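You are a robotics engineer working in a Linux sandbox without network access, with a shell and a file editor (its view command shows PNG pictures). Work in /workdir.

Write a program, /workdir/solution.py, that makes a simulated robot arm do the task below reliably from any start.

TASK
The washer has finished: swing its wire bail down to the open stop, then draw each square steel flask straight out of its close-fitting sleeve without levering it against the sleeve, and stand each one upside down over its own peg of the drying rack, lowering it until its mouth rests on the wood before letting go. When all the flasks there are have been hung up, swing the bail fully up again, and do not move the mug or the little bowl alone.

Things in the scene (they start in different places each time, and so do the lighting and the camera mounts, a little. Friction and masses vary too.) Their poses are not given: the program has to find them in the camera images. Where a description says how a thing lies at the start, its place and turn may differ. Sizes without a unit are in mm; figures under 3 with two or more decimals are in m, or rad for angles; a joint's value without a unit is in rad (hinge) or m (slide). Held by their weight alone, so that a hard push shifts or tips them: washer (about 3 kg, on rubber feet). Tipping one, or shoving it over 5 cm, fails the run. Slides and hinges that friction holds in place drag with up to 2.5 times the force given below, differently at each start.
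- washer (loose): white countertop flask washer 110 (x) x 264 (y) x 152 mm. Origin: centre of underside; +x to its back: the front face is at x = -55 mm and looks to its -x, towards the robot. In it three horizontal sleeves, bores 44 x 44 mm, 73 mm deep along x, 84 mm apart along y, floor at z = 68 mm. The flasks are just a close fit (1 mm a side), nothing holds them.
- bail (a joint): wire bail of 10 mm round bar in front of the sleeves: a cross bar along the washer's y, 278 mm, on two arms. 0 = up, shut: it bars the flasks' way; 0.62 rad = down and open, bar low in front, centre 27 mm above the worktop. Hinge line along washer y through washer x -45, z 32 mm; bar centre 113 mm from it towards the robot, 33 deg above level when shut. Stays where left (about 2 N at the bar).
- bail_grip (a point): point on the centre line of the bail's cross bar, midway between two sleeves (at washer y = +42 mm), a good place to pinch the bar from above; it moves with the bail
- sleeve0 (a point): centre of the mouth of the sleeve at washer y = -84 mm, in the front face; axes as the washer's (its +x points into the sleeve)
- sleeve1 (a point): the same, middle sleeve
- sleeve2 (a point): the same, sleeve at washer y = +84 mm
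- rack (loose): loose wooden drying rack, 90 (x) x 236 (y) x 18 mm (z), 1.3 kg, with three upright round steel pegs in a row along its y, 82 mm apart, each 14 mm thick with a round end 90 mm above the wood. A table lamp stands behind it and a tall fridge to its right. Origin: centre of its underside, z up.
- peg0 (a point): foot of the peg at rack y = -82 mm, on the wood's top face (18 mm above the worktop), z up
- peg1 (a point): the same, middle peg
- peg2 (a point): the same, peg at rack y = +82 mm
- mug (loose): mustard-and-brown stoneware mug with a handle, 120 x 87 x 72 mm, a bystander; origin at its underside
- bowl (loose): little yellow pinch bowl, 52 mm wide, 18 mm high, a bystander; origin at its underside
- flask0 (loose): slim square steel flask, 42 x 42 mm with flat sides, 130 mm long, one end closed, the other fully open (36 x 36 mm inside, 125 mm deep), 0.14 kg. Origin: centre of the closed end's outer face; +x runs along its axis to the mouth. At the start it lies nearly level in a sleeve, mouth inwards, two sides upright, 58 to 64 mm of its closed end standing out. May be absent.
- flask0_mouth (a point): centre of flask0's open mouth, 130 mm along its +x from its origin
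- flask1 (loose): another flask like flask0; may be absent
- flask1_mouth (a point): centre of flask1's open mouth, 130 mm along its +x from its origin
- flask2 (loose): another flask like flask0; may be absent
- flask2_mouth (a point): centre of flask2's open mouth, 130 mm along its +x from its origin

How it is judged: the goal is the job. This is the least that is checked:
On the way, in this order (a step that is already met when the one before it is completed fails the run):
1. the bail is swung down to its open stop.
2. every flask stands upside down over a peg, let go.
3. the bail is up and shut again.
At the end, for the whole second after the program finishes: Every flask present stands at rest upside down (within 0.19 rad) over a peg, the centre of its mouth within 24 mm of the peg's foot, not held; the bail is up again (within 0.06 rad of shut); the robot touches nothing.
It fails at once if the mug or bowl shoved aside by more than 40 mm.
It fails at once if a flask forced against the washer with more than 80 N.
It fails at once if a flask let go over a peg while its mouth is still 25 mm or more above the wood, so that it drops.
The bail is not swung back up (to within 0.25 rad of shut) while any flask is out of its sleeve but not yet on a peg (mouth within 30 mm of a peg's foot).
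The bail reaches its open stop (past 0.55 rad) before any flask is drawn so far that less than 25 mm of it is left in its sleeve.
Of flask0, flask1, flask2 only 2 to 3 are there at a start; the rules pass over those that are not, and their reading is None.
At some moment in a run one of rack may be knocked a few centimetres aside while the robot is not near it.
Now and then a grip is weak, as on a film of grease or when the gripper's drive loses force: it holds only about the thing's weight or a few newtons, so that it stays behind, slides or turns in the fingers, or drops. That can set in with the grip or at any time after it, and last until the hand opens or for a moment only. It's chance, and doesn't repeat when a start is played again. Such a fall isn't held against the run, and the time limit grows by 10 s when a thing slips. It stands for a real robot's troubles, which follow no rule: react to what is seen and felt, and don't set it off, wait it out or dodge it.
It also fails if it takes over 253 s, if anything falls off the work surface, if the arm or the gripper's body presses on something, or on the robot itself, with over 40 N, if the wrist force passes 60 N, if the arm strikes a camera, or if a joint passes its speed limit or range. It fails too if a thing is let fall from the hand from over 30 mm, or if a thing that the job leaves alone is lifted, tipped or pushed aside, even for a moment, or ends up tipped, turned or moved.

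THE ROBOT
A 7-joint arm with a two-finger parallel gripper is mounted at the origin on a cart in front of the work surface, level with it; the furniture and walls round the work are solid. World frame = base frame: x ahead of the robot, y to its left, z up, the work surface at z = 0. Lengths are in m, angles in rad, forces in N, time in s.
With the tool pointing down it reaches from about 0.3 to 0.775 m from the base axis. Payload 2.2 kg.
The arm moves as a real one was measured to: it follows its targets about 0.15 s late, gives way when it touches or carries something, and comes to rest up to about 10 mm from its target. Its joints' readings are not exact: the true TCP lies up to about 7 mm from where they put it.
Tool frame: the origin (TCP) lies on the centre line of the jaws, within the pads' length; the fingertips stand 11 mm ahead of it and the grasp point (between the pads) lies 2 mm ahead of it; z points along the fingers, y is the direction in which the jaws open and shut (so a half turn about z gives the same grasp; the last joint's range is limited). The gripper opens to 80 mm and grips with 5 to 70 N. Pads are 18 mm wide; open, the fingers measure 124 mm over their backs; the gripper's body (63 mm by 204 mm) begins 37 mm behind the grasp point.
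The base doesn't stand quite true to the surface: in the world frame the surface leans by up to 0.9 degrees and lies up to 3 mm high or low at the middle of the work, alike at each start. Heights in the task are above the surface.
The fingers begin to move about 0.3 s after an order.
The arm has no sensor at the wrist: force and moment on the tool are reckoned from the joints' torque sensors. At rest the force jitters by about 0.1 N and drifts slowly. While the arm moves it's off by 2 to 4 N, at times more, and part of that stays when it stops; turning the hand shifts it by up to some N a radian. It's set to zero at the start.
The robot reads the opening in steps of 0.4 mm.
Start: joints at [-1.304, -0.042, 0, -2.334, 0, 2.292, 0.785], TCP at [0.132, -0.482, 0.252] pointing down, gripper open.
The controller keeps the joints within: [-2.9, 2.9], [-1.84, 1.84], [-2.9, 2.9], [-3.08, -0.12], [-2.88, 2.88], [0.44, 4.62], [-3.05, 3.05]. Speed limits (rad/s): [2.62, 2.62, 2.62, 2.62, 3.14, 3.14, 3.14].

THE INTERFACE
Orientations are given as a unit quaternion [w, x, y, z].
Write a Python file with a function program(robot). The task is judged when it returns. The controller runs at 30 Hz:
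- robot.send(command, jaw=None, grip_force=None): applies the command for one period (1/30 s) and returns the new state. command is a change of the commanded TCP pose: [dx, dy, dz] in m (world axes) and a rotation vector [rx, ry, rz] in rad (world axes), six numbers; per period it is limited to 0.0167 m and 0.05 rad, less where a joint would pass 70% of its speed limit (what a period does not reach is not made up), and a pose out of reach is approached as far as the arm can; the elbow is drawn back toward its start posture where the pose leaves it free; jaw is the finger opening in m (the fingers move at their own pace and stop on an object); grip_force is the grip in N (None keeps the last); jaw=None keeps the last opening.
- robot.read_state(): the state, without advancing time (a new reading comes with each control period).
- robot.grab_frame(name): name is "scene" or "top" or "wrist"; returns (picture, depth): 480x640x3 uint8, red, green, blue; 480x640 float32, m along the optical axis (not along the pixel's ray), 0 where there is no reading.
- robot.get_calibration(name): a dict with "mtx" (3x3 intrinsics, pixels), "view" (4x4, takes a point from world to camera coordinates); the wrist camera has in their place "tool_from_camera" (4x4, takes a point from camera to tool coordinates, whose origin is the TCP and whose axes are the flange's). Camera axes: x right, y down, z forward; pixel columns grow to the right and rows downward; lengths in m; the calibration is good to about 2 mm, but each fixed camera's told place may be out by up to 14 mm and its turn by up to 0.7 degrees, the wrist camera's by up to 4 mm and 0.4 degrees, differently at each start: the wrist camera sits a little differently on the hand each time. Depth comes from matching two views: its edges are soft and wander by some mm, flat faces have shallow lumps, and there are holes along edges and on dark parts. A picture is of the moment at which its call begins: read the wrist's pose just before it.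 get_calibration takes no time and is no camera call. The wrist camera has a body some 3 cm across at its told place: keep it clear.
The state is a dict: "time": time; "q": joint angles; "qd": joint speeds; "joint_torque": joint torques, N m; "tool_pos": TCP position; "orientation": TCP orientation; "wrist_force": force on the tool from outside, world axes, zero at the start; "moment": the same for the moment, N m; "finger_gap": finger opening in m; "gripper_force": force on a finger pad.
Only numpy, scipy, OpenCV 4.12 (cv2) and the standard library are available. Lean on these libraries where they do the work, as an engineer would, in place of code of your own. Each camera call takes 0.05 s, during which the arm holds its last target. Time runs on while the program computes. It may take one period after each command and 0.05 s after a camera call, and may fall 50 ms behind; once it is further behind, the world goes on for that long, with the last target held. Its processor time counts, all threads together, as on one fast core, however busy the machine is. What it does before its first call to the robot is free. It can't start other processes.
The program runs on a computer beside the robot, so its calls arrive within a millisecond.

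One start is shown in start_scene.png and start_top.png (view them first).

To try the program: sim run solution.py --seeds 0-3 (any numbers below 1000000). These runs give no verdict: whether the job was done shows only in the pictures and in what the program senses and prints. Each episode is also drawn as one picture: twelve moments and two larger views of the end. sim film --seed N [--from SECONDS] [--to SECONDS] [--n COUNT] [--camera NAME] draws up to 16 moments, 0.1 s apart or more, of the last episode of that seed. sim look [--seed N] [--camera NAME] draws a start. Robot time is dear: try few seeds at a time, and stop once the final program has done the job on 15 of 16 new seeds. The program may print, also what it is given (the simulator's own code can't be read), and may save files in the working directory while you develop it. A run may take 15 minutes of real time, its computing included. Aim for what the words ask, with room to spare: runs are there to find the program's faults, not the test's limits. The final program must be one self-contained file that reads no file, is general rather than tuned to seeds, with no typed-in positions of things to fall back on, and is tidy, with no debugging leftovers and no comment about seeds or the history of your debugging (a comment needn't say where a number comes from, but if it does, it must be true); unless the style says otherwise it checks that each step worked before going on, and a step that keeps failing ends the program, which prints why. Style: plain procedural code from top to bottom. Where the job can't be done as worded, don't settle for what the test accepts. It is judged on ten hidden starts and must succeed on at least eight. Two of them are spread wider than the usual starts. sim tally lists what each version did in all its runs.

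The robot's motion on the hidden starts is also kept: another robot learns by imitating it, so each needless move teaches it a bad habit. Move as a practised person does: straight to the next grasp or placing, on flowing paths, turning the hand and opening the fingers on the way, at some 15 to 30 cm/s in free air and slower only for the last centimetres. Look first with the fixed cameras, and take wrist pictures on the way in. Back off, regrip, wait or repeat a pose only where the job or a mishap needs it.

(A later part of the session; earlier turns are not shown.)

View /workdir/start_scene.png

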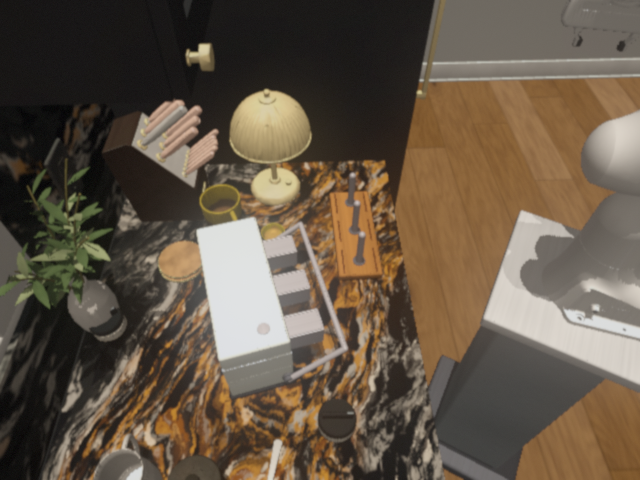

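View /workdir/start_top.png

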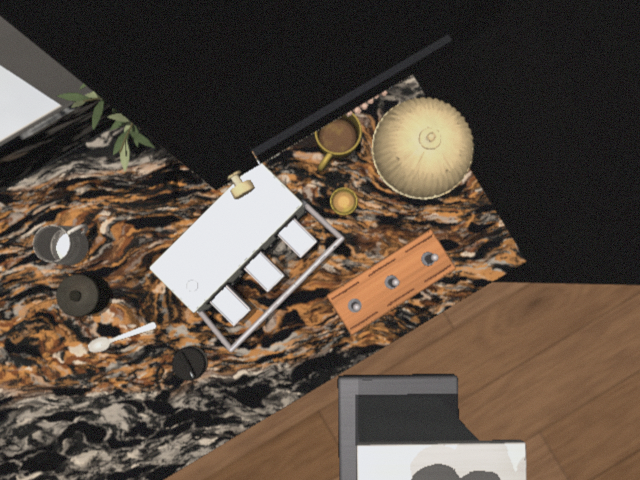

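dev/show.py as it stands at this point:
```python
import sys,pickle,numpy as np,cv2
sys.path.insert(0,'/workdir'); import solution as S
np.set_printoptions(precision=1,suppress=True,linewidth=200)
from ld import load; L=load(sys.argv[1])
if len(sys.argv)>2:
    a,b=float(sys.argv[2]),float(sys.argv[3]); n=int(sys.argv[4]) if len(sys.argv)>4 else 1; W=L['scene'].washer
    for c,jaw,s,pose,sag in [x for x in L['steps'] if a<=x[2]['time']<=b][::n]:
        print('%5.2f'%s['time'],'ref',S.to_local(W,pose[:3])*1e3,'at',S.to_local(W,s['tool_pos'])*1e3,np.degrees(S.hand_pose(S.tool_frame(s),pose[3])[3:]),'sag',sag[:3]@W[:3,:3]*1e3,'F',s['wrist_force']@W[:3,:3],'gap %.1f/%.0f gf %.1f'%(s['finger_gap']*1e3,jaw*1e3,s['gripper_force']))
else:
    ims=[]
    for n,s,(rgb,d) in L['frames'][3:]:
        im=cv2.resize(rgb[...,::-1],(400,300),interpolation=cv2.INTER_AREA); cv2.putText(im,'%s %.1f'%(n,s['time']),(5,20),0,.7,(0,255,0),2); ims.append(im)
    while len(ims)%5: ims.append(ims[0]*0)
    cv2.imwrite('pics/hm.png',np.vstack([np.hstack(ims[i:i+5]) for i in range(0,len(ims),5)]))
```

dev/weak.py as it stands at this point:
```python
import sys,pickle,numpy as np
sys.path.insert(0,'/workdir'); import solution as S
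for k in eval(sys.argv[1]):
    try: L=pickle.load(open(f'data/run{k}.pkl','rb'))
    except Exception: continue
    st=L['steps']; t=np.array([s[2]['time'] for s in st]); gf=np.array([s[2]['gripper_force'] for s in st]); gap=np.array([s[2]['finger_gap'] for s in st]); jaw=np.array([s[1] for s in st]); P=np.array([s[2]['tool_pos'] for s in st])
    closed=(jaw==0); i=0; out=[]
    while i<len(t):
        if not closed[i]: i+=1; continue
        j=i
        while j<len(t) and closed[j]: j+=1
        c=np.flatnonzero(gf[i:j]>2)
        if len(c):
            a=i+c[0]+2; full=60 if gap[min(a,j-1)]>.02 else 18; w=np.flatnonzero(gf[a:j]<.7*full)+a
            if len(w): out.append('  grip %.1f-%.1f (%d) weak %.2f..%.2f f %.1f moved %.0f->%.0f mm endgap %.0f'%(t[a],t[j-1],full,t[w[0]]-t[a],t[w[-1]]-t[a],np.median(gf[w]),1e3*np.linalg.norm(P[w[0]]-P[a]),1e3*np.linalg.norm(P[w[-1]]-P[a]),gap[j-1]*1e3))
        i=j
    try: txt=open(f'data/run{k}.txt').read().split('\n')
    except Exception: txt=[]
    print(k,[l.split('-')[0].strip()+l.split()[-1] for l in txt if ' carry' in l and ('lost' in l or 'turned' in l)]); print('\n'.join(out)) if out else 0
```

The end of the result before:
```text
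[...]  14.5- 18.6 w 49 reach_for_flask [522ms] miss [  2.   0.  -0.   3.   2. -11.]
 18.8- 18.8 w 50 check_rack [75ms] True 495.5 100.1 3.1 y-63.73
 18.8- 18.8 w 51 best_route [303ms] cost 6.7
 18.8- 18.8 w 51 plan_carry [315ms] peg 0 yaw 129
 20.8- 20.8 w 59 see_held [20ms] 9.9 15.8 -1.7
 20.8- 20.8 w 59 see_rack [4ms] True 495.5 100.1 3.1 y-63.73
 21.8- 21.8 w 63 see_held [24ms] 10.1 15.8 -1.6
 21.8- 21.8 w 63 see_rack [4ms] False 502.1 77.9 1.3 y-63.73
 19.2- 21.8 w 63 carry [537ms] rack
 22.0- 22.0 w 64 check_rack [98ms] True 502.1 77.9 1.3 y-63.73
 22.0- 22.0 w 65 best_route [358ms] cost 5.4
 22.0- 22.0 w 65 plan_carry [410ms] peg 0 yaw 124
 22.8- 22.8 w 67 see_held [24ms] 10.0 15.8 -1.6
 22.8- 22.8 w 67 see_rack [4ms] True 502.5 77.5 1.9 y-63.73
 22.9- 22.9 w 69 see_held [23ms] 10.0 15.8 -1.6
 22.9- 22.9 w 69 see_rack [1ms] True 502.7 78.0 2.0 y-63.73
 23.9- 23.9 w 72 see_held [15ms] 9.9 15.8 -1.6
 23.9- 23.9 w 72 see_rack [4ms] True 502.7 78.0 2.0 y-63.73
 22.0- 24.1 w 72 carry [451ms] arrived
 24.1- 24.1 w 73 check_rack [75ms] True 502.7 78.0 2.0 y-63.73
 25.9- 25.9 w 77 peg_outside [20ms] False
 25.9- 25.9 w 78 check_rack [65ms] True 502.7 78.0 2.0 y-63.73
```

```bash
cd /workdir && python dev/show.py 53 20.4 22.9 1 | cut -c1-200; python dev/weak.py "range(20,53)" | grep -v '\[\]$' | head -70; sed -n 60,120p data/run54.txt; sed -n 60,120p data/run55.txt; sed -n 60,130p data/run56.txt
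```

```text
20.44 ref [-98.5  85.1  90.5] at [-98.4  85.6  90.6] [38.7 28.1 -0.8] sag [-2.1 -0.3  1. ] F [-6.9  0.4 -1.6] gap 45.7/0 gf 0.0
20.48 ref [-98.5  85.1  90.5] at [-98.4  85.6  90.5] [38.7 28.1 -0.8] sag [-2.1 -0.3  1. ] F [-6.8  0.3 -1.9] gap 42.6/0 gf 0.0
20.51 ref [-98.5  85.1  90.5] at [-98.3  85.5  90.6] [38.7 28.1 -0.8] sag [-2.1 -0.3  1. ] F [-7.3  0.2 -1.7] gap 41.8/0 gf 60.0
20.54 ref [-98.5  85.1  90.5] at [-98.3  85.5  90.6] [38.7 28.1 -0.8] sag [-2.1 -0.3  1. ] F [-7.7  0.6 -2.2] gap 41.8/0 gf 60.0
20.57 ref [-98.5  85.1  90.5] at [-98.3  85.5  90.6] [38.7 28.1 -0.8] sag [-2.1 -0.3  1. ] F [-8.1  0.4 -1.9] gap 41.8/0 gf 60.0
20.61 ref [-98.5  85.1  90.5] at [-98.3  85.5  90.6] [38.7 28.1 -0.8] sag [-2.  -0.2  1. ] F [-8.2  0.3 -1.8] gap 41.8/0 gf 60.0
20.64 ref [-98.6  85.1  90.5] at [-98.3  85.5  90.6] [38.7 28.1 -0.8] sag [-2.  -0.2  1.1] F [-8.2  0.1 -1.7] gap 41.8/0 gf 60.0
20.68 ref [-98.7  85.1  90.5] at [-98.3  85.5  90.5] [38.7 28.1 -0.8] sag [-2.  -0.1  1.1] F [-8.2  0.  -1.6] gap 41.8/0 gf 60.0
20.71 ref [-98.9  85.1  90.5] at [-98.3  85.5  90.6] [38.7 28.1 -0.8] sag [-2.  -0.1  1.1] F [-7.4  0.2 -2.1] gap 41.8/0 gf 25.3
20.74 ref [-98.3  85.5  90.6] at [-98.4  85.5  90.5] [38.7 28.1 -0.8] sag [-1.9 -0.   1.1] F [-6.5  0.2 -2. ] gap 41.8/0 gf 13.1
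20.77 ref [-98.3  85.5  90.6] at [-98.4  85.5  90.4] [38.7 28.1 -0.8] sag [-1.9 -0.   1.1] F [-5.9  0.3 -1.6] gap 41.8/0 gf 11.2
20.81 ref [-98.3  85.5  90.6] at [-98.5  85.5  90.4] [38.7 28.1 -0.8] sag [-1.9 -0.   1.1] F [-6.6  0.3 -1.5] gap 41.8/0 gf 10.8
20.84 ref [-98.3  85.5  90.6] at [-98.6  85.5  90.3] [38.7 28.1 -0.8] sag [-1.9 -0.   1.1] F [-6.9 -0.1 -1.5] gap 41.8/64 gf 10.7
20.88 ref [-98.3  85.5  90.6] at [-98.6  85.5  90.3] [38.7 28.1 -0.8] sag [-1.9 -0.   1.1] F [-7.2 -0.2 -1.3] gap 41.8/64 gf 10.7
20.91 ref [-98.3  85.5  90.6] at [-98.6  85.5  90.3] [38.7 28.1 -0.7] sag [-1.9 -0.   1.1] F [-7.1 -0.3 -1.2] gap 41.8/64 gf 10.7
20.94 ref [-98.3  85.5  90.6] at [-98.6  85.4  90.3] [38.7 28.1 -0.7] sag [-1.9 -0.   1.1] F [-7.  -0.3 -1. ] gap 41.8/64 gf 10.7
20.98 ref [-98.3  85.5  90.6] at [-98.6  85.5  90.3] [38.7 28.1 -0.7] sag [-1.9 -0.   1.1] F [-7.1 -0.2 -1.3] gap 41.8/64 gf 10.7
21.01 ref [-98.3  85.5  90.6] at [-98.6  85.5  90.3] [38.7 28.1 -0.7] sag [-1.9 -0.   1.1] F [-7.1 -0.3 -1.1] gap 41.8/64 gf 10.7
21.04 ref [-98.3  85.5  90.6] at [-98.6  85.5  90.3] [38.7 28.1 -0.7] sag [-1.9 -0.   1.1] F [-7.2 -0.2 -1.2] gap 41.8/64 gf 10.7
21.07 ref [-98.3  85.5  90.6] at [-98.6  85.5  90.2] [38.7 28.1 -0.7] sag [-1.9 -0.   1.1] F [-7.2 -0.2 -1.3] gap 41.8/64 gf 10.7
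21.11 ref [-98.3  85.5  90.6] at [-98.6  85.5  90.3] [38.7 28.1 -0.7] sag [-1.9 -0.   1.1] F [-7.2 -0.3 -1.4] gap 41.8/64 gf 10.7
21.14 ref [-98.3  85.5  90.6] at [-98.6  85.5  90.3] [38.7 28.1 -0.7] sag [-1.9 -0.   1.1] F [-7.3 -0.8 -2.1] gap 43.0/64 gf 0.0
21.18 ref [-98.3  85.5  90.6] at [-98.7  85.3  90.1] [38.6 28.  -0.8] sag [-1.9 -0.   1.1] F [-7.7 -0.8 -2.2] gap 45.4/64 gf 0.0
21.21 ref [-98.3  85.5  90.6] at [-98.8  85.2  90.1] [38.6 28.  -0.8] sag [-1.9 -0.   1.1] F [-7.3 -0.5 -2.4] gap 48.1/64 gf 0.0
21.24 ref [-98.3  85.5  90.6] at [-99.   85.1  89.9] [38.6 28.  -0.8] sag [-1.9 -0.   1.1] F [-6.8 -0.6 -2.2] gap 51.2/64 gf 0.0
21.27 ref [-98.3  85.5  90.6] at [-99.1  84.9  89.8] [38.6 28.  -0.8] sag [-1.9 -0.   1.1] F [-7.  -1.  -2.4] gap 54.3/64 gf 0.0
21.31 ref [-98.3  85.5  90.6] at [-99.1  84.8  89.8] [38.6 28.  -0.8] sag [-1.9 -0.   1.1] F [-7.1 -1.  -2.4] gap 57.5/64 gf 0.0
21.34 ref [-98.3  85.5  90.6] at [-99.1  84.9  89.8] [38.6 28.  -0.8] sag [-1.9 -0.   1.1] F [-6.9 -1.  -2.4] gap 60.6/64 gf 0.0
21.38 ref [-98.3  85.5  90.6] at [-99.1  84.9  89.8] [38.6 28.  -0.8] sag [-1.9 -0.   1.1] F [-6.9 -1.1 -2.4] gap 62.2/64 gf 0.0
21.41 ref [-98.3  85.5  90.6] at [-99.2  84.9  89.8] [38.6 28.  -0.8] sag [-1.9 -0.   1.1] F [-6.8 -1.  -2.3] gap 63.3/64 gf 0.0
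21.44 ref [-98.3  85.5  90.6] at [-99.1  84.9  89.8] [38.6 28.  -0.8] sag [-1.9 -0.   1.1] F [-6.7 -0.7 -2.1] gap 63.7/64 gf 0.0
21.48 ref [-98.3  85.5  90.6] at [-99.2  85.   89.7] [38.6 28.  -0.8] sag [-1.9 -0.   1.1] F [-6.8 -0.9 -2.1] gap 63.7/64 gf 0.0
21.56 ref [-98.3  85.5  90.6] at [-99.1  85.   89.8] [38.6 28.  -0.8] sag [-1.9 -0.   1.1] F [-7.  -1.  -1.6] gap 64.1/64 gf 0.0
21.59 ref [-98.3  85.5  90.6] at [-99.1  85.   89.8] [38.6 28.  -0.8] sag [-1.9 -0.   1.1] F [-7.  -1.  -1.8] gap 64.1/64 gf 0.0
21.62 ref [-98.3  85.5  90.6] at [-99.1  85.   89.8] [38.6 28.  -0.8] sag [-1.9 -0.   1.1] F [-7.2 -0.9 -1.7] gap 64.1/64 gf 0.0
21.66 ref [-98.3  85.5  90.6] at [-99.1  85.   89.7] [38.6 28.  -0.8] sag [-2.  -0.1  1. ] F [-7.1 -1.  -1.6] gap 64.1/64 gf 0.0
21.69 ref [-98.3  85.5  90.6] at [-99.1  85.   89.8] [38.6 28.  -0.8] sag [-2.2 -0.2  0.8] F [-6.9 -1.  -1.7] gap 64.1/64 gf 0.0
21.73 ref [-98.3  85.5  90.5] at [-99.1  85.   89.7] [38.6 28.  -0.8] sag [-2.3 -0.2  0.8] F [-6.8 -0.9 -1.8] gap 64.1/64 gf 0.0
21.76 ref [-98.3  85.5  90.4] at [-99.1  85.   89.8] [38.6 28.  -0.8] sag [-2.3 -0.3  0.7] F [-6.9 -0.9 -1.7] gap 64.1/64 gf 0.0
21.79 ref [-98.2  85.5  90.3] at [-99.1  85.   89.7] [38.6 28.  -0.8] sag [-2.4 -0.3  0.6] F [-7.  -0.5 -1.4] gap 64.1/64 gf 0.0
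21.82 ref [-98.2  85.5  90.1] at [-99.2  85.   89.6] [38.6 28.  -0.7] sag [-2.5 -0.4  0.5] F [-7.3 -0.5 -1. ] gap 64.1/64 gf 0.0
21.86 ref [-98.2  85.5  89.9] at [-99.2  85.   89.5] [38.6 28.  -0.7] sag [-2.7 -0.4  0.4] F [-6.9 -0.7 -1.6] gap 64.1/64 gf 0.0
21.89 ref [-98.1  85.5  89.7] at [-99.3  85.   89.3] [38.6 27.9 -0.6] sag [-2.8 -0.5  0.3] F [-7.  -1.  -1.7] gap 64.1/64 gf 0.0
21.93 ref [-98.1  85.5  89.6] at [-99.4  84.7  89.1] [38.7 27.9 -0.5] sag [-2.9 -0.6  0.2] F [-6.6 -0.7 -2. ] gap 64.1/64 gf 0.0
21.96 ref [-98.1  85.5  89.4] at [-99.3  84.4  89. ] [38.7 27.9 -0.5] sag [-3.1 -0.7  0.1] F [-7.2 -0.3 -1.9] gap 64.1/64 gf 0.0
21.99 ref [-98.   85.5  89.3] at [-99.2  83.9  89. ] [38.7 27.9 -0.5] sag [-3.2 -0.8  0.1] F [-6.7 -1.2 -1.7] gap 64.1/64 gf 0.0
22.02 ref [-98.   85.5  89.3] at [-98.9  83.5  89.1] [38.7 27.9 -0.5] sag [-3.3 -1.   0. ] F [-7.2 -2.2 -1.8] gap 64.1/64 gf 0.0
22.06 ref [-98.   85.5  89.3] at [-98.6  83.2  89.3] [38.7 27.9 -0.5] sag [-3.4 -1.3 -0. ] F [-7.  -1.8 -1.9] gap 64.1/0 gf 0.0
22.09 ref [-98.   85.5  89.3] at [-98.2  83.   89.6] [38.8 28.  -0.5] sag [-3.4 -1.3 -0. ] F [-6.6 -1.6 -1.5] gap 64.1/0 gf 0.0
22.12 ref [-98.   85.5  89.3] at [-97.9  83.1  89.8] [38.8 28.  -0.5] sag [-3.4 -1.6  0. ] F [-6.9 -1.5 -1. ] gap 64.1/0 gf 0.0
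22.16 ref [-98.   85.5  89.3] at [-97.6  83.2  90. ] [38.8 28.  -0.5] sag [-3.4 -1.9  0.1] F [-5.9 -1.5 -0.7] gap 64.1/0 gf 0.0
22.19 ref [-98.   85.5  89.3] at [-97.5  83.5  90.1] [38.8 28.1 -0.4] sag [-3.3 -2.2  0.2] F [-5.3 -2.4 -0.3] gap 64.1/0 gf 0.0
22.23 ref [-98.   85.5  89.3] at [-97.4  83.8  90.2] [38.8 28.1 -0.4] sag [-3.2 -2.4  0.3] F [-5.2 -2.3 -0.7] gap 64.1/0 gf 0.0
22.26 ref [-98.   85.5  89.3] at [-97.4  84.1  90.2] [38.8 28.1 -0.4] sag [-3.2 -2.6  0.4] F [-5.6 -2.1 -0.9] gap 64.1/0 gf 0.0
22.29 ref [-98.   85.5  89.3] at [-97.4  84.4  90.1] [38.8 28.1 -0.4] sag [-3.1 -2.7  0.5] F [-5.9 -1.9 -0.5] gap 64.1/0 gf 0.0
22.52 ref [-97.4  84.4  90.1] at [-97.4  84.8  90.2] [38.8 28.1 -0.4] sag [-2.7 -3.4  1. ] F [-5.8 -1.5 -0.5] gap 48.1/0 gf 0.0
22.56 ref [-97.4  84.4  90.1] at [-97.3  84.7  90.2] [38.8 28.1 -0.4] sag [-2.7 -3.4  1. ] F [-5.6 -1.4 -0.7] gap 45.0/0 gf 0.0
22.59 ref [-97.4  84.4  90.1] at [-97.4  84.8  90.2] [38.8 28.1 -0.4] sag [-2.7 -3.4  1. ] F [-5.  -1.9 -0.8] gap 41.8/0 gf 25.2
22.62 ref [-97.4  84.4  90.1] at [-97.4  84.8  90.1] [38.8 28.1 -0.4] sag [-2.7 -3.4  1. ] F [-5.5 -0.7 -0.4] gap 41.8/0 gf 60.0
22.66 ref [-97.4  84.4  90.1] at [-97.3  84.8  90.2] [38.8 28.1 -0.4] sag [-2.7 -3.4  1. ] F [-5.8 -0.7 -0.3] gap 41.8/0 gf 60.0
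22.69 ref [-97.4  84.4  90.1] at [-97.4  84.9  90.2] [38.8 28.1 -0.4] sag [-2.7 -3.3  1. ] F [-5.9 -0.8 -0.3] gap 41.8/0 gf 60.0
22.73 ref [-97.4  84.4  90.1] at [-97.4  84.8  90.2] [38.8 28.1 -0.4] sag [-2.7 -3.2  1. ] F [-6.1 -0.7 -0.2] gap 41.8/0 gf 60.0
22.76 ref [-97.5  84.4  90.1] at [-97.3  84.9  90.2] [38.8 28.1 -0.4] sag [-2.7 -3.2  1. ] F [-6.4 -0.7 -0.2] gap 41.8/0 gf 60.0
22.79 ref [-97.8  84.4  90.1] at [-97.3  84.8  90.2] [38.8 28.1 -0.4] sag [-2.7 -3.1  1. ] F [-6.5 -0.7 -0.2] gap 41.8/0 gf 60.0
22.82 ref [-98.3  84.4  90.1] at [-97.3  84.8  90.2] [38.8 28.1 -0.4] sag [-2.7 -3.1  1.1] F [-6.5 -0.4 -0.2] gap 41.8/0 gf 60.0
22.86 ref [-99.2  84.4  90.2] at [-97.4  84.8  90.1] [38.8 28.1 -0.4] sag [-2.6 -3.1  1.1] F [-5.1  0.1 -0.2] gap 41.8/0 gf 60.0
22.89 ref [-100.5   84.4   90.2] at [-97.5  84.9  90.1] [38.8 28.1 -0.4] sag [-2.5 -3.   1.1] F [-3.8 -0.5  0.2] gap 41.8/0 gf 60.0
21 ['8.7lost']
  grip 8.8-9.0 (60) weak 0.13..0.23 f 10.3 moved 0->1 mm endgap 42
  grip 17.9-23.1 (60) weak 1.40..1.40 f 21.2 moved 82->82 mm endgap 42
23 ['11.1turned']
24 ['19.3lost', '21.6lost', '34.6turned']
  grip 19.4-19.6 (60) weak 0.13..0.27 f 6.2 moved 1->1 mm endgap 42
  grip 21.6-21.9 (60) weak 0.13..0.23 f 5.3 moved 1->1 mm endgap 42
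  grip 34.6-41.4 (60) weak 2.12..2.15 f 25.4 moved 130->134 mm endgap 42
  grip 18.3-52.2 (60) weak 1.57..1.57 f 22.1 moved 91->91 mm endgap 42
27 ['44.0turned']
  grip 44.0-50.2 (60) weak 2.25..2.28 f 19.8 moved 167->172 mm endgap 42
37 ['8.7lost']
38 ['8.6lost']
39 ['9.0lost']
40 ['8.8lost']
  grip 8.9-14.7 (60) weak 2.42..5.82 f 5.0 moved 167->281 mm endgap 42
  grip 20.0-25.6 (60) weak 3.62..5.65 f 5.0 moved 358->366 mm endgap 42
42 ['8.5turned']
  grip 8.5-14.9 (60) weak 1.27..6.32 f 5.0 moved 78->182 mm endgap 42
  grip 19.5-24.6 (60) weak 2.40..5.10 f 5.0 moved 157->201 mm endgap 42
43 ['18.6turned', '20.3turned']
  grip 8.9-14.1 (60) weak 3.02..5.12 f 5.0 moved 261->268 mm endgap 42
  grip 18.7-27.7 (60) weak 0.17..9.04 f 5.0 moved 0->347 mm endgap 42
44 ['8.8turned', '32.0turned']
  grip 8.8-15.9 (60) weak 1.82..7.03 f 5.0 moved 105->280 mm endgap 42
  grip 20.9-26.8 (60) weak 3.03..5.85 f 5.0 moved 236->280 mm endgap 42
  grip 32.0-38.0 (60) weak 1.27..5.98 f 5.0 moved 79->285 mm endgap 42
50 ['9.1lost', '11.2lost', '13.4lost']
  grip 9.1-9.3 (60) weak 0.13..0.23 f 9.9 moved 1->2 mm endgap 42
  grip 11.3-11.5 (60) weak 0.13..0.27 f 4.1 moved 0->2 mm endgap 42
  grip 13.4-13.7 (60) weak 0.17..0.27 f 6.6 moved 0->1 mm endgap 42
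 25.8- 25.8 w 68 hanging_costs [355ms] 2 [129.  10.   6.   6.  81.  11.   7.   7. 323. 103.   8.   8. 497.  11.
  10.   7.]
 25.8- 25.8 w 68 best_route [279ms] cost 11.3
 25.8- 25.8 w 68 plan_grasp [654ms] lean 75 pegs [2, 0]
 28.2- 28.2 w 73 see_loose_flask [31ms] 444.3 70.2 148.6 y4.76 axis [ 0.02  0.   -1.  ]
 25.8- 28.9 w 73 reach_for_flask [359ms] miss [ 0.  1. -3.  2.  8.  2.]
 29.2- 29.2 w 75 check_rack [76ms] True 514.5 108.1 0.5 y-62.54
 29.2- 29.2 w 76 best_route [224ms] cost 4.9
 29.2- 29.2 w 76 plan_carry [244ms] peg 2 yaw 162
 30.2- 30.2 w 78 see_held [15ms] 75.0 16.4 -0.4
 30.2- 30.2 w 78 see_rack [4ms] True 513.9 105.8 1.9 y-62.54
 31.3- 31.3 w 80 see_held [12ms] 75.0 16.4 -0.3
 31.3- 31.3 w 80 see_rack [0ms] True 515.2 105.3 1.5 y-62.58
 31.9- 31.9 w 84 see_held [12ms] 74.8 16.4 -0.4
 31.9- 31.9 w 84 see_rack [4ms] True 514.8 105.0 2.7 y-62.58
 29.5- 32.2 w 84 carry [436ms] arrived
 32.2- 32.2 w 85 check_rack [66ms] True 514.8 105.0 2.7 y-62.58
 33.7- 33.7 w 88 peg_outside [16ms] False
 33.7- 33.7 w 90 check_rack [82ms] True 514.8 105.0 2.7 y-62.58
 32.2- 33.7 w 90 lower_onto_peg [320ms] True h 1.9 F [-3.6 -1.2  3.6]
 28.9- 33.7 w 90 hang_flask [1130ms] True
 33.8- 33.8 w 90 peg_order [0ms] [0]
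 33.8- 33.8 w 90 hanging_costs [192ms] 0 [  6.   9.  14. 116. 396.]
 33.8- 33.8 w 90 best_route [327ms] cost 15.1
 33.8- 33.8 w 90 plan_grasp [525ms] lean 10 pegs [0]
 37.1- 37.1 w 97 see_washer [28ms] True 462.1 333.4 2.0 y41.82
 37.1- 37.1 w 97 see_sleeve [0ms] -113.6 84.0 87.9 y0.00 dip -1.6
 33.8- 37.8 w 98 reach_for_flask [508ms] miss [ 1. -1. -1. -0. -2. -9.]
 38.1- 38.1 w 99 check_rack [63ms] True 514.8 105.0 2.7 y-62.58
 38.1- 38.1 w100 best_route [243ms] cost 7.7
 38.1- 38.1 w100 plan_carry [259ms] peg 0 yaw 130
 38.4- 38.6 w102 carry [65ms] lost
 37.8- 38.7 w102 hang_flask [437ms] False
 39.4- 39.4 w104 see_sleeve [0ms] -107.4 84.0 87.9 y0.00 dip -1.7
 39.4- 39.4 w104 peg_order [0ms] [0]
 39.4- 39.9 w104 reach_for_flask [81ms] miss [ 1.  3. -1.  0.  3.  4.]
 40.2- 40.2 w106 check_rack [101ms] True 514.8 105.0 2.7 y-62.58
 40.2- 40.2 w106 best_route [238ms] cost 8.0
 40.2- 40.2 w106 plan_carry [262ms] peg 0 yaw 130
 42.2- 42.2 w112 see_held [15ms] 10.1 15.3 -1.6
 42.2- 42.2 w112 see_rack [0ms] True 514.8 105.0 2.7 y-62.58
 43.5- 43.5 w115 see_held [11ms] 10.2 15.3 -1.5
 43.5- 43.5 w115 see_rack [4ms] True 514.1 108.4 0.3 y-62.58
 44.1- 44.1 w117 see_held [12ms] 10.1 15.3 -1.5
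 44.1- 44.1 w117 see_rack [4ms] True 514.1 108.4 0.3 y-62.58
 40.5- 44.4 w117 carry [599ms] arrived
 44.4- 44.4 w118 check_rack [78ms] True 514.1 108.4 0.3 y-62.58
 46.0- 46.0 w121 peg_outside [24ms] False
 46.0- 46.0 w122 check_rack [86ms] True 514.1 108.4 0.3 y-62.58
 44.4- 46.0 w122 lower_onto_peg [364ms] True h -3.4 F [-2.8  2.1  5. ]
 39.9- 46.0 w122 hang_flask [1389ms] True
 46.1- 46.1 w123 best_route [276ms] cost 5.8
 48.8- 48.8 w127 see_washer [28ms] True 462.6 335.2 2.2 y41.89
 48.8- 48.8 w127 see_bail [4ms] True 0.620
 49.6- 49.6 w130 check_rack [85ms] True 514.1 108.4 0.3 y-62.58
 53.6- 53.6 w137 see_bail [11ms] True 0.000
 53.6- 53.6 w137 see_washer [24ms] True 463.0 334.9 2.2 y41.80
 53.6- 53.6 w137 see_bail [8ms] True 0.000
 46.1- 53.6 w137 shut_bail [1412ms] True
 29.7- 29.7 w 82 check_rack [62ms] True 527.2 11.0 2.4 y13.32
 29.7- 29.7 w 83 best_route [232ms] cost 7.2
 29.7- 29.7 w 83 plan_carry [244ms] peg 2 yaw 163
 30.1- 30.5 w 88 carry [94ms] lost
 29.5- 30.6 w 91 hang_flask [455ms] False
 31.2- 31.2 w 93 see_sleeve [0ms] -113.3 84.0 86.9 y0.00 dip -2.0
 31.2- 31.2 w 93 peg_order [0ms] [2]
 31.2- 31.8 w 94 reach_for_flask [62ms] miss [-4. -0. -1. -3.  5.  1.]
 32.1- 32.1 w 96 check_rack [63ms] False 520.5 30.7 2.4 y13.76
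 32.1- 32.1 w 96 best_route [265ms] cost 7.5
 32.1- 32.1 w 96 plan_carry [281ms] peg 2 yaw 171
 32.4- 32.6 w 98 carry [103ms] lost
 31.8- 32.7 w 99 hang_flask [506ms] False
 33.4- 33.4 w101 see_sleeve [0ms] -95.5 84.0 87.6 y0.00 dip -1.8
 33.4- 33.4 w101 peg_order [0ms] [2]
 33.4- 34.0 w101 reach_for_flask [64ms] miss [ 1.  1. -3. -2.  1.  0.]
 34.2- 34.2 w103 check_rack [65ms] True 520.5 30.7 2.4 y13.76
 34.2- 34.2 w103 best_route [242ms] cost 7.1
 34.2- 34.2 w103 plan_carry [258ms] peg 2 yaw 162
 36.2- 36.2 w110 see_held [20ms] 16.9 15.2 -3.2
 36.2- 36.2 w110 see_rack [4ms] True 520.5 30.7 2.4 y13.76
 37.7- 37.7 w114 see_held [11ms] 16.6 15.2 -3.3
 37.7- 37.7 w114 see_rack [0ms] True 519.0 37.6 2.4 y13.76
 38.6- 38.6 w116 see_held [14ms] 16.7 15.2 -3.2
 38.6- 38.6 w116 see_rack [4ms] True 519.0 37.6 2.4 y13.76
 34.6- 38.9 w117 carry [677ms] arrived
 38.9- 38.9 w118 check_rack [60ms] True 519.0 37.6 2.4 y13.76
 40.8- 40.8 w121 peg_outside [21ms] False
 40.8- 40.8 w123 check_rack [60ms] True 519.0 37.6 2.4 y13.76
 38.9- 40.8 w123 lower_onto_peg [321ms] True h -10.0 F [-5.  -0.6  0.7]
 34.0- 40.8 w123 hang_flask [1364ms] True
 40.9- 40.9 w123 best_route [416ms] cost 6.1
 43.7- 43.7 w128 see_washer [32ms] True 518.5 347.0 3.6 y26.23
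 43.7- 43.7 w128 see_bail [4ms] True 0.620
 44.5- 44.5 w130 check_rack [66ms] True 519.0 37.6 2.4 y13.76
 48.3- 48.3 w137 see_bail [12ms] True 0.000
 48.3- 48.3 w137 see_washer [28ms] True 518.0 347.1 3.3 y26.31
 48.3- 48.3 w137 see_bail [8ms] True 0.000
 40.9- 48.3 w137 shut_bail [1527ms] True
 25.9- 25.9 w 78 check_rack [65ms] True 502.7 78.0 2.0 y-63.73
 24.1- 25.9 w 78 lower_onto_peg [335ms] True h -4.4 F [-3.   1.8  1.7]
 18.6- 25.9 w 78 hang_flask [2281ms] True
 26.0- 26.0 w 78 peg_order [0ms] [2]
 26.0- 26.0 w 78 hanging_costs [164ms] 2 [416. 419.  62. 121. 430.]
 26.0- 26.0 w 78 best_route [268ms] cost 59.1
 26.0- 26.0 w 79 plan_grasp [441ms] None
 26.0- 26.0 w 79 peg_order [24ms] [2, 0]
 26.0- 26.0 w 79 hanging_costs [303ms] 2 [ 14.   8.   6.   7.  52.   9.   7.   7. 439.  11.   8.   9.  18.  12.
   8.   7.]
 26.0- 26.0 w 79 best_route [284ms] cost 12.8
 26.0- 26.0 w 79 plan_grasp [603ms] lean 90 pegs [2, 0]
 29.1- 29.1 w 85 see_loose_flask [30ms] 425.0 39.1 148.3 y0.79 axis [ 0.03  0.   -1.  ]
 26.0- 29.8 w 86 reach_for_flask [498ms] miss [-2. -0. -2. -0. -4. -3.]
 30.1- 30.1 w 87 check_rack [56ms] True 502.7 78.0 2.0 y-63.73
 30.1- 30.1 w 87 best_route [219ms] cost 6.2
 30.1- 30.1 w 87 plan_carry [235ms] peg 2 yaw 155
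 31.1- 31.1 w 92 see_held [23ms] 89.8 16.9 0.2
 31.1- 31.1 w 92 see_rack [8ms] True 502.7 78.0 2.0 y-63.73
 33.1- 33.1 w 96 see_held [11ms] 89.8 16.8 0.3
 33.1- 33.1 w 96 see_rack [4ms] True 503.9 73.6 2.8 y-63.73
 33.6- 33.6 w 98 see_held [12ms] 89.7 16.8 0.2
 33.6- 33.6 w 98 see_rack [4ms] True 504.6 74.3 2.4 y-63.73
 30.4- 33.9 w 98 carry [580ms] arrived
 33.9- 33.9 w 99 check_rack [57ms] True 504.6 74.3 2.4 y-63.73
 35.4- 35.4 w102 peg_outside [15ms] False
 35.4- 35.4 w103 check_rack [59ms] True 504.6 74.3 2.4 y-63.73
 33.9- 35.4 w103 lower_onto_peg [280ms] True h 1.2 F [-2.1 -0.2  6.2]
 29.8- 35.4 w103 hang_flask [1198ms] True
 35.5- 35.5 w103 peg_order [0ms] [0]
 35.5- 35.5 w104 hanging_costs [227ms] 0 [  6.  11.  12. 115. 396.]
 35.5- 35.5 w104 best_route [267ms] cost 15.5
 35.5- 35.5 w104 plan_grasp [498ms] lean 10 pegs [0]
 38.6- 38.6 w110 see_washer [36ms] True 471.2 346.7 2.7 y47.86
 38.6- 38.6 w110 see_sleeve [2ms] -117.2 84.0 87.1 y0.00 dip -1.7
 35.5- 39.3 w111 reach_for_flask [517ms] miss [ -1.  -2.  -0.  -0.  -0. -10.]
 39.6- 39.6 w113 check_rack [95ms] True 504.6 74.3 2.4 y-63.73
 39.6- 39.6 w114 best_route [359ms] cost 7.1
 39.6- 39.6 w114 plan_carry [379ms] peg 0 yaw 128
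 41.5- 41.5 w123 see_held [23ms] 9.0 18.0 -0.5
 41.5- 41.5 w123 see_rack [0ms] True 504.6 74.3 2.4 y-63.73
 42.7- 42.7 w126 see_held [20ms] 8.9 18.0 -0.6
 42.7- 42.7 w126 see_rack [0ms] True 501.9 78.6 1.3 y-63.73
 43.3- 43.3 w128 see_held [20ms] 8.9 18.0 -0.4
 43.3- 43.3 w128 see_rack [4ms] True 501.9 78.6 1.3 y-63.73
 39.9- 43.6 w128 carry [618ms] arrived
 43.6- 43.6 w129 check_rack [84ms] True 501.9 78.6 1.3 y-63.73
 45.1- 45.1 w132 peg_outside [27ms] False
 45.1- 45.1 w133 check_rack [86ms] True 501.9 78.6 1.3 y-63.73
 43.6- 45.1 w133 lower_onto_peg [360ms] True h 1.3 F [-1.2  4.1  2.4]
 39.3- 45.1 w133 hang_flask [1504ms] True
 45.2- 45.2 w133 best_route [380ms] cost 6.1
 48.0- 48.0 w138 see_washer [36ms] True 469.0 346.8 2.0 y48.36
 48.0- 48.0 w138 see_bail [4ms] True 0.620
 48.8- 48.8 w140 check_rack [90ms] True 501.9 78.6 1.3 y-63.73
 53.5- 53.5 w149 see_bail [12ms] True 0.000
 53.5- 53.5 w149 see_washer [24ms] True 469.2 347.0 2.3 y48.52
 53.5- 53.5 w149 see_bail [8ms] True 0.000
 45.2- 53.5 w149 shut_bail [1738ms] True
```

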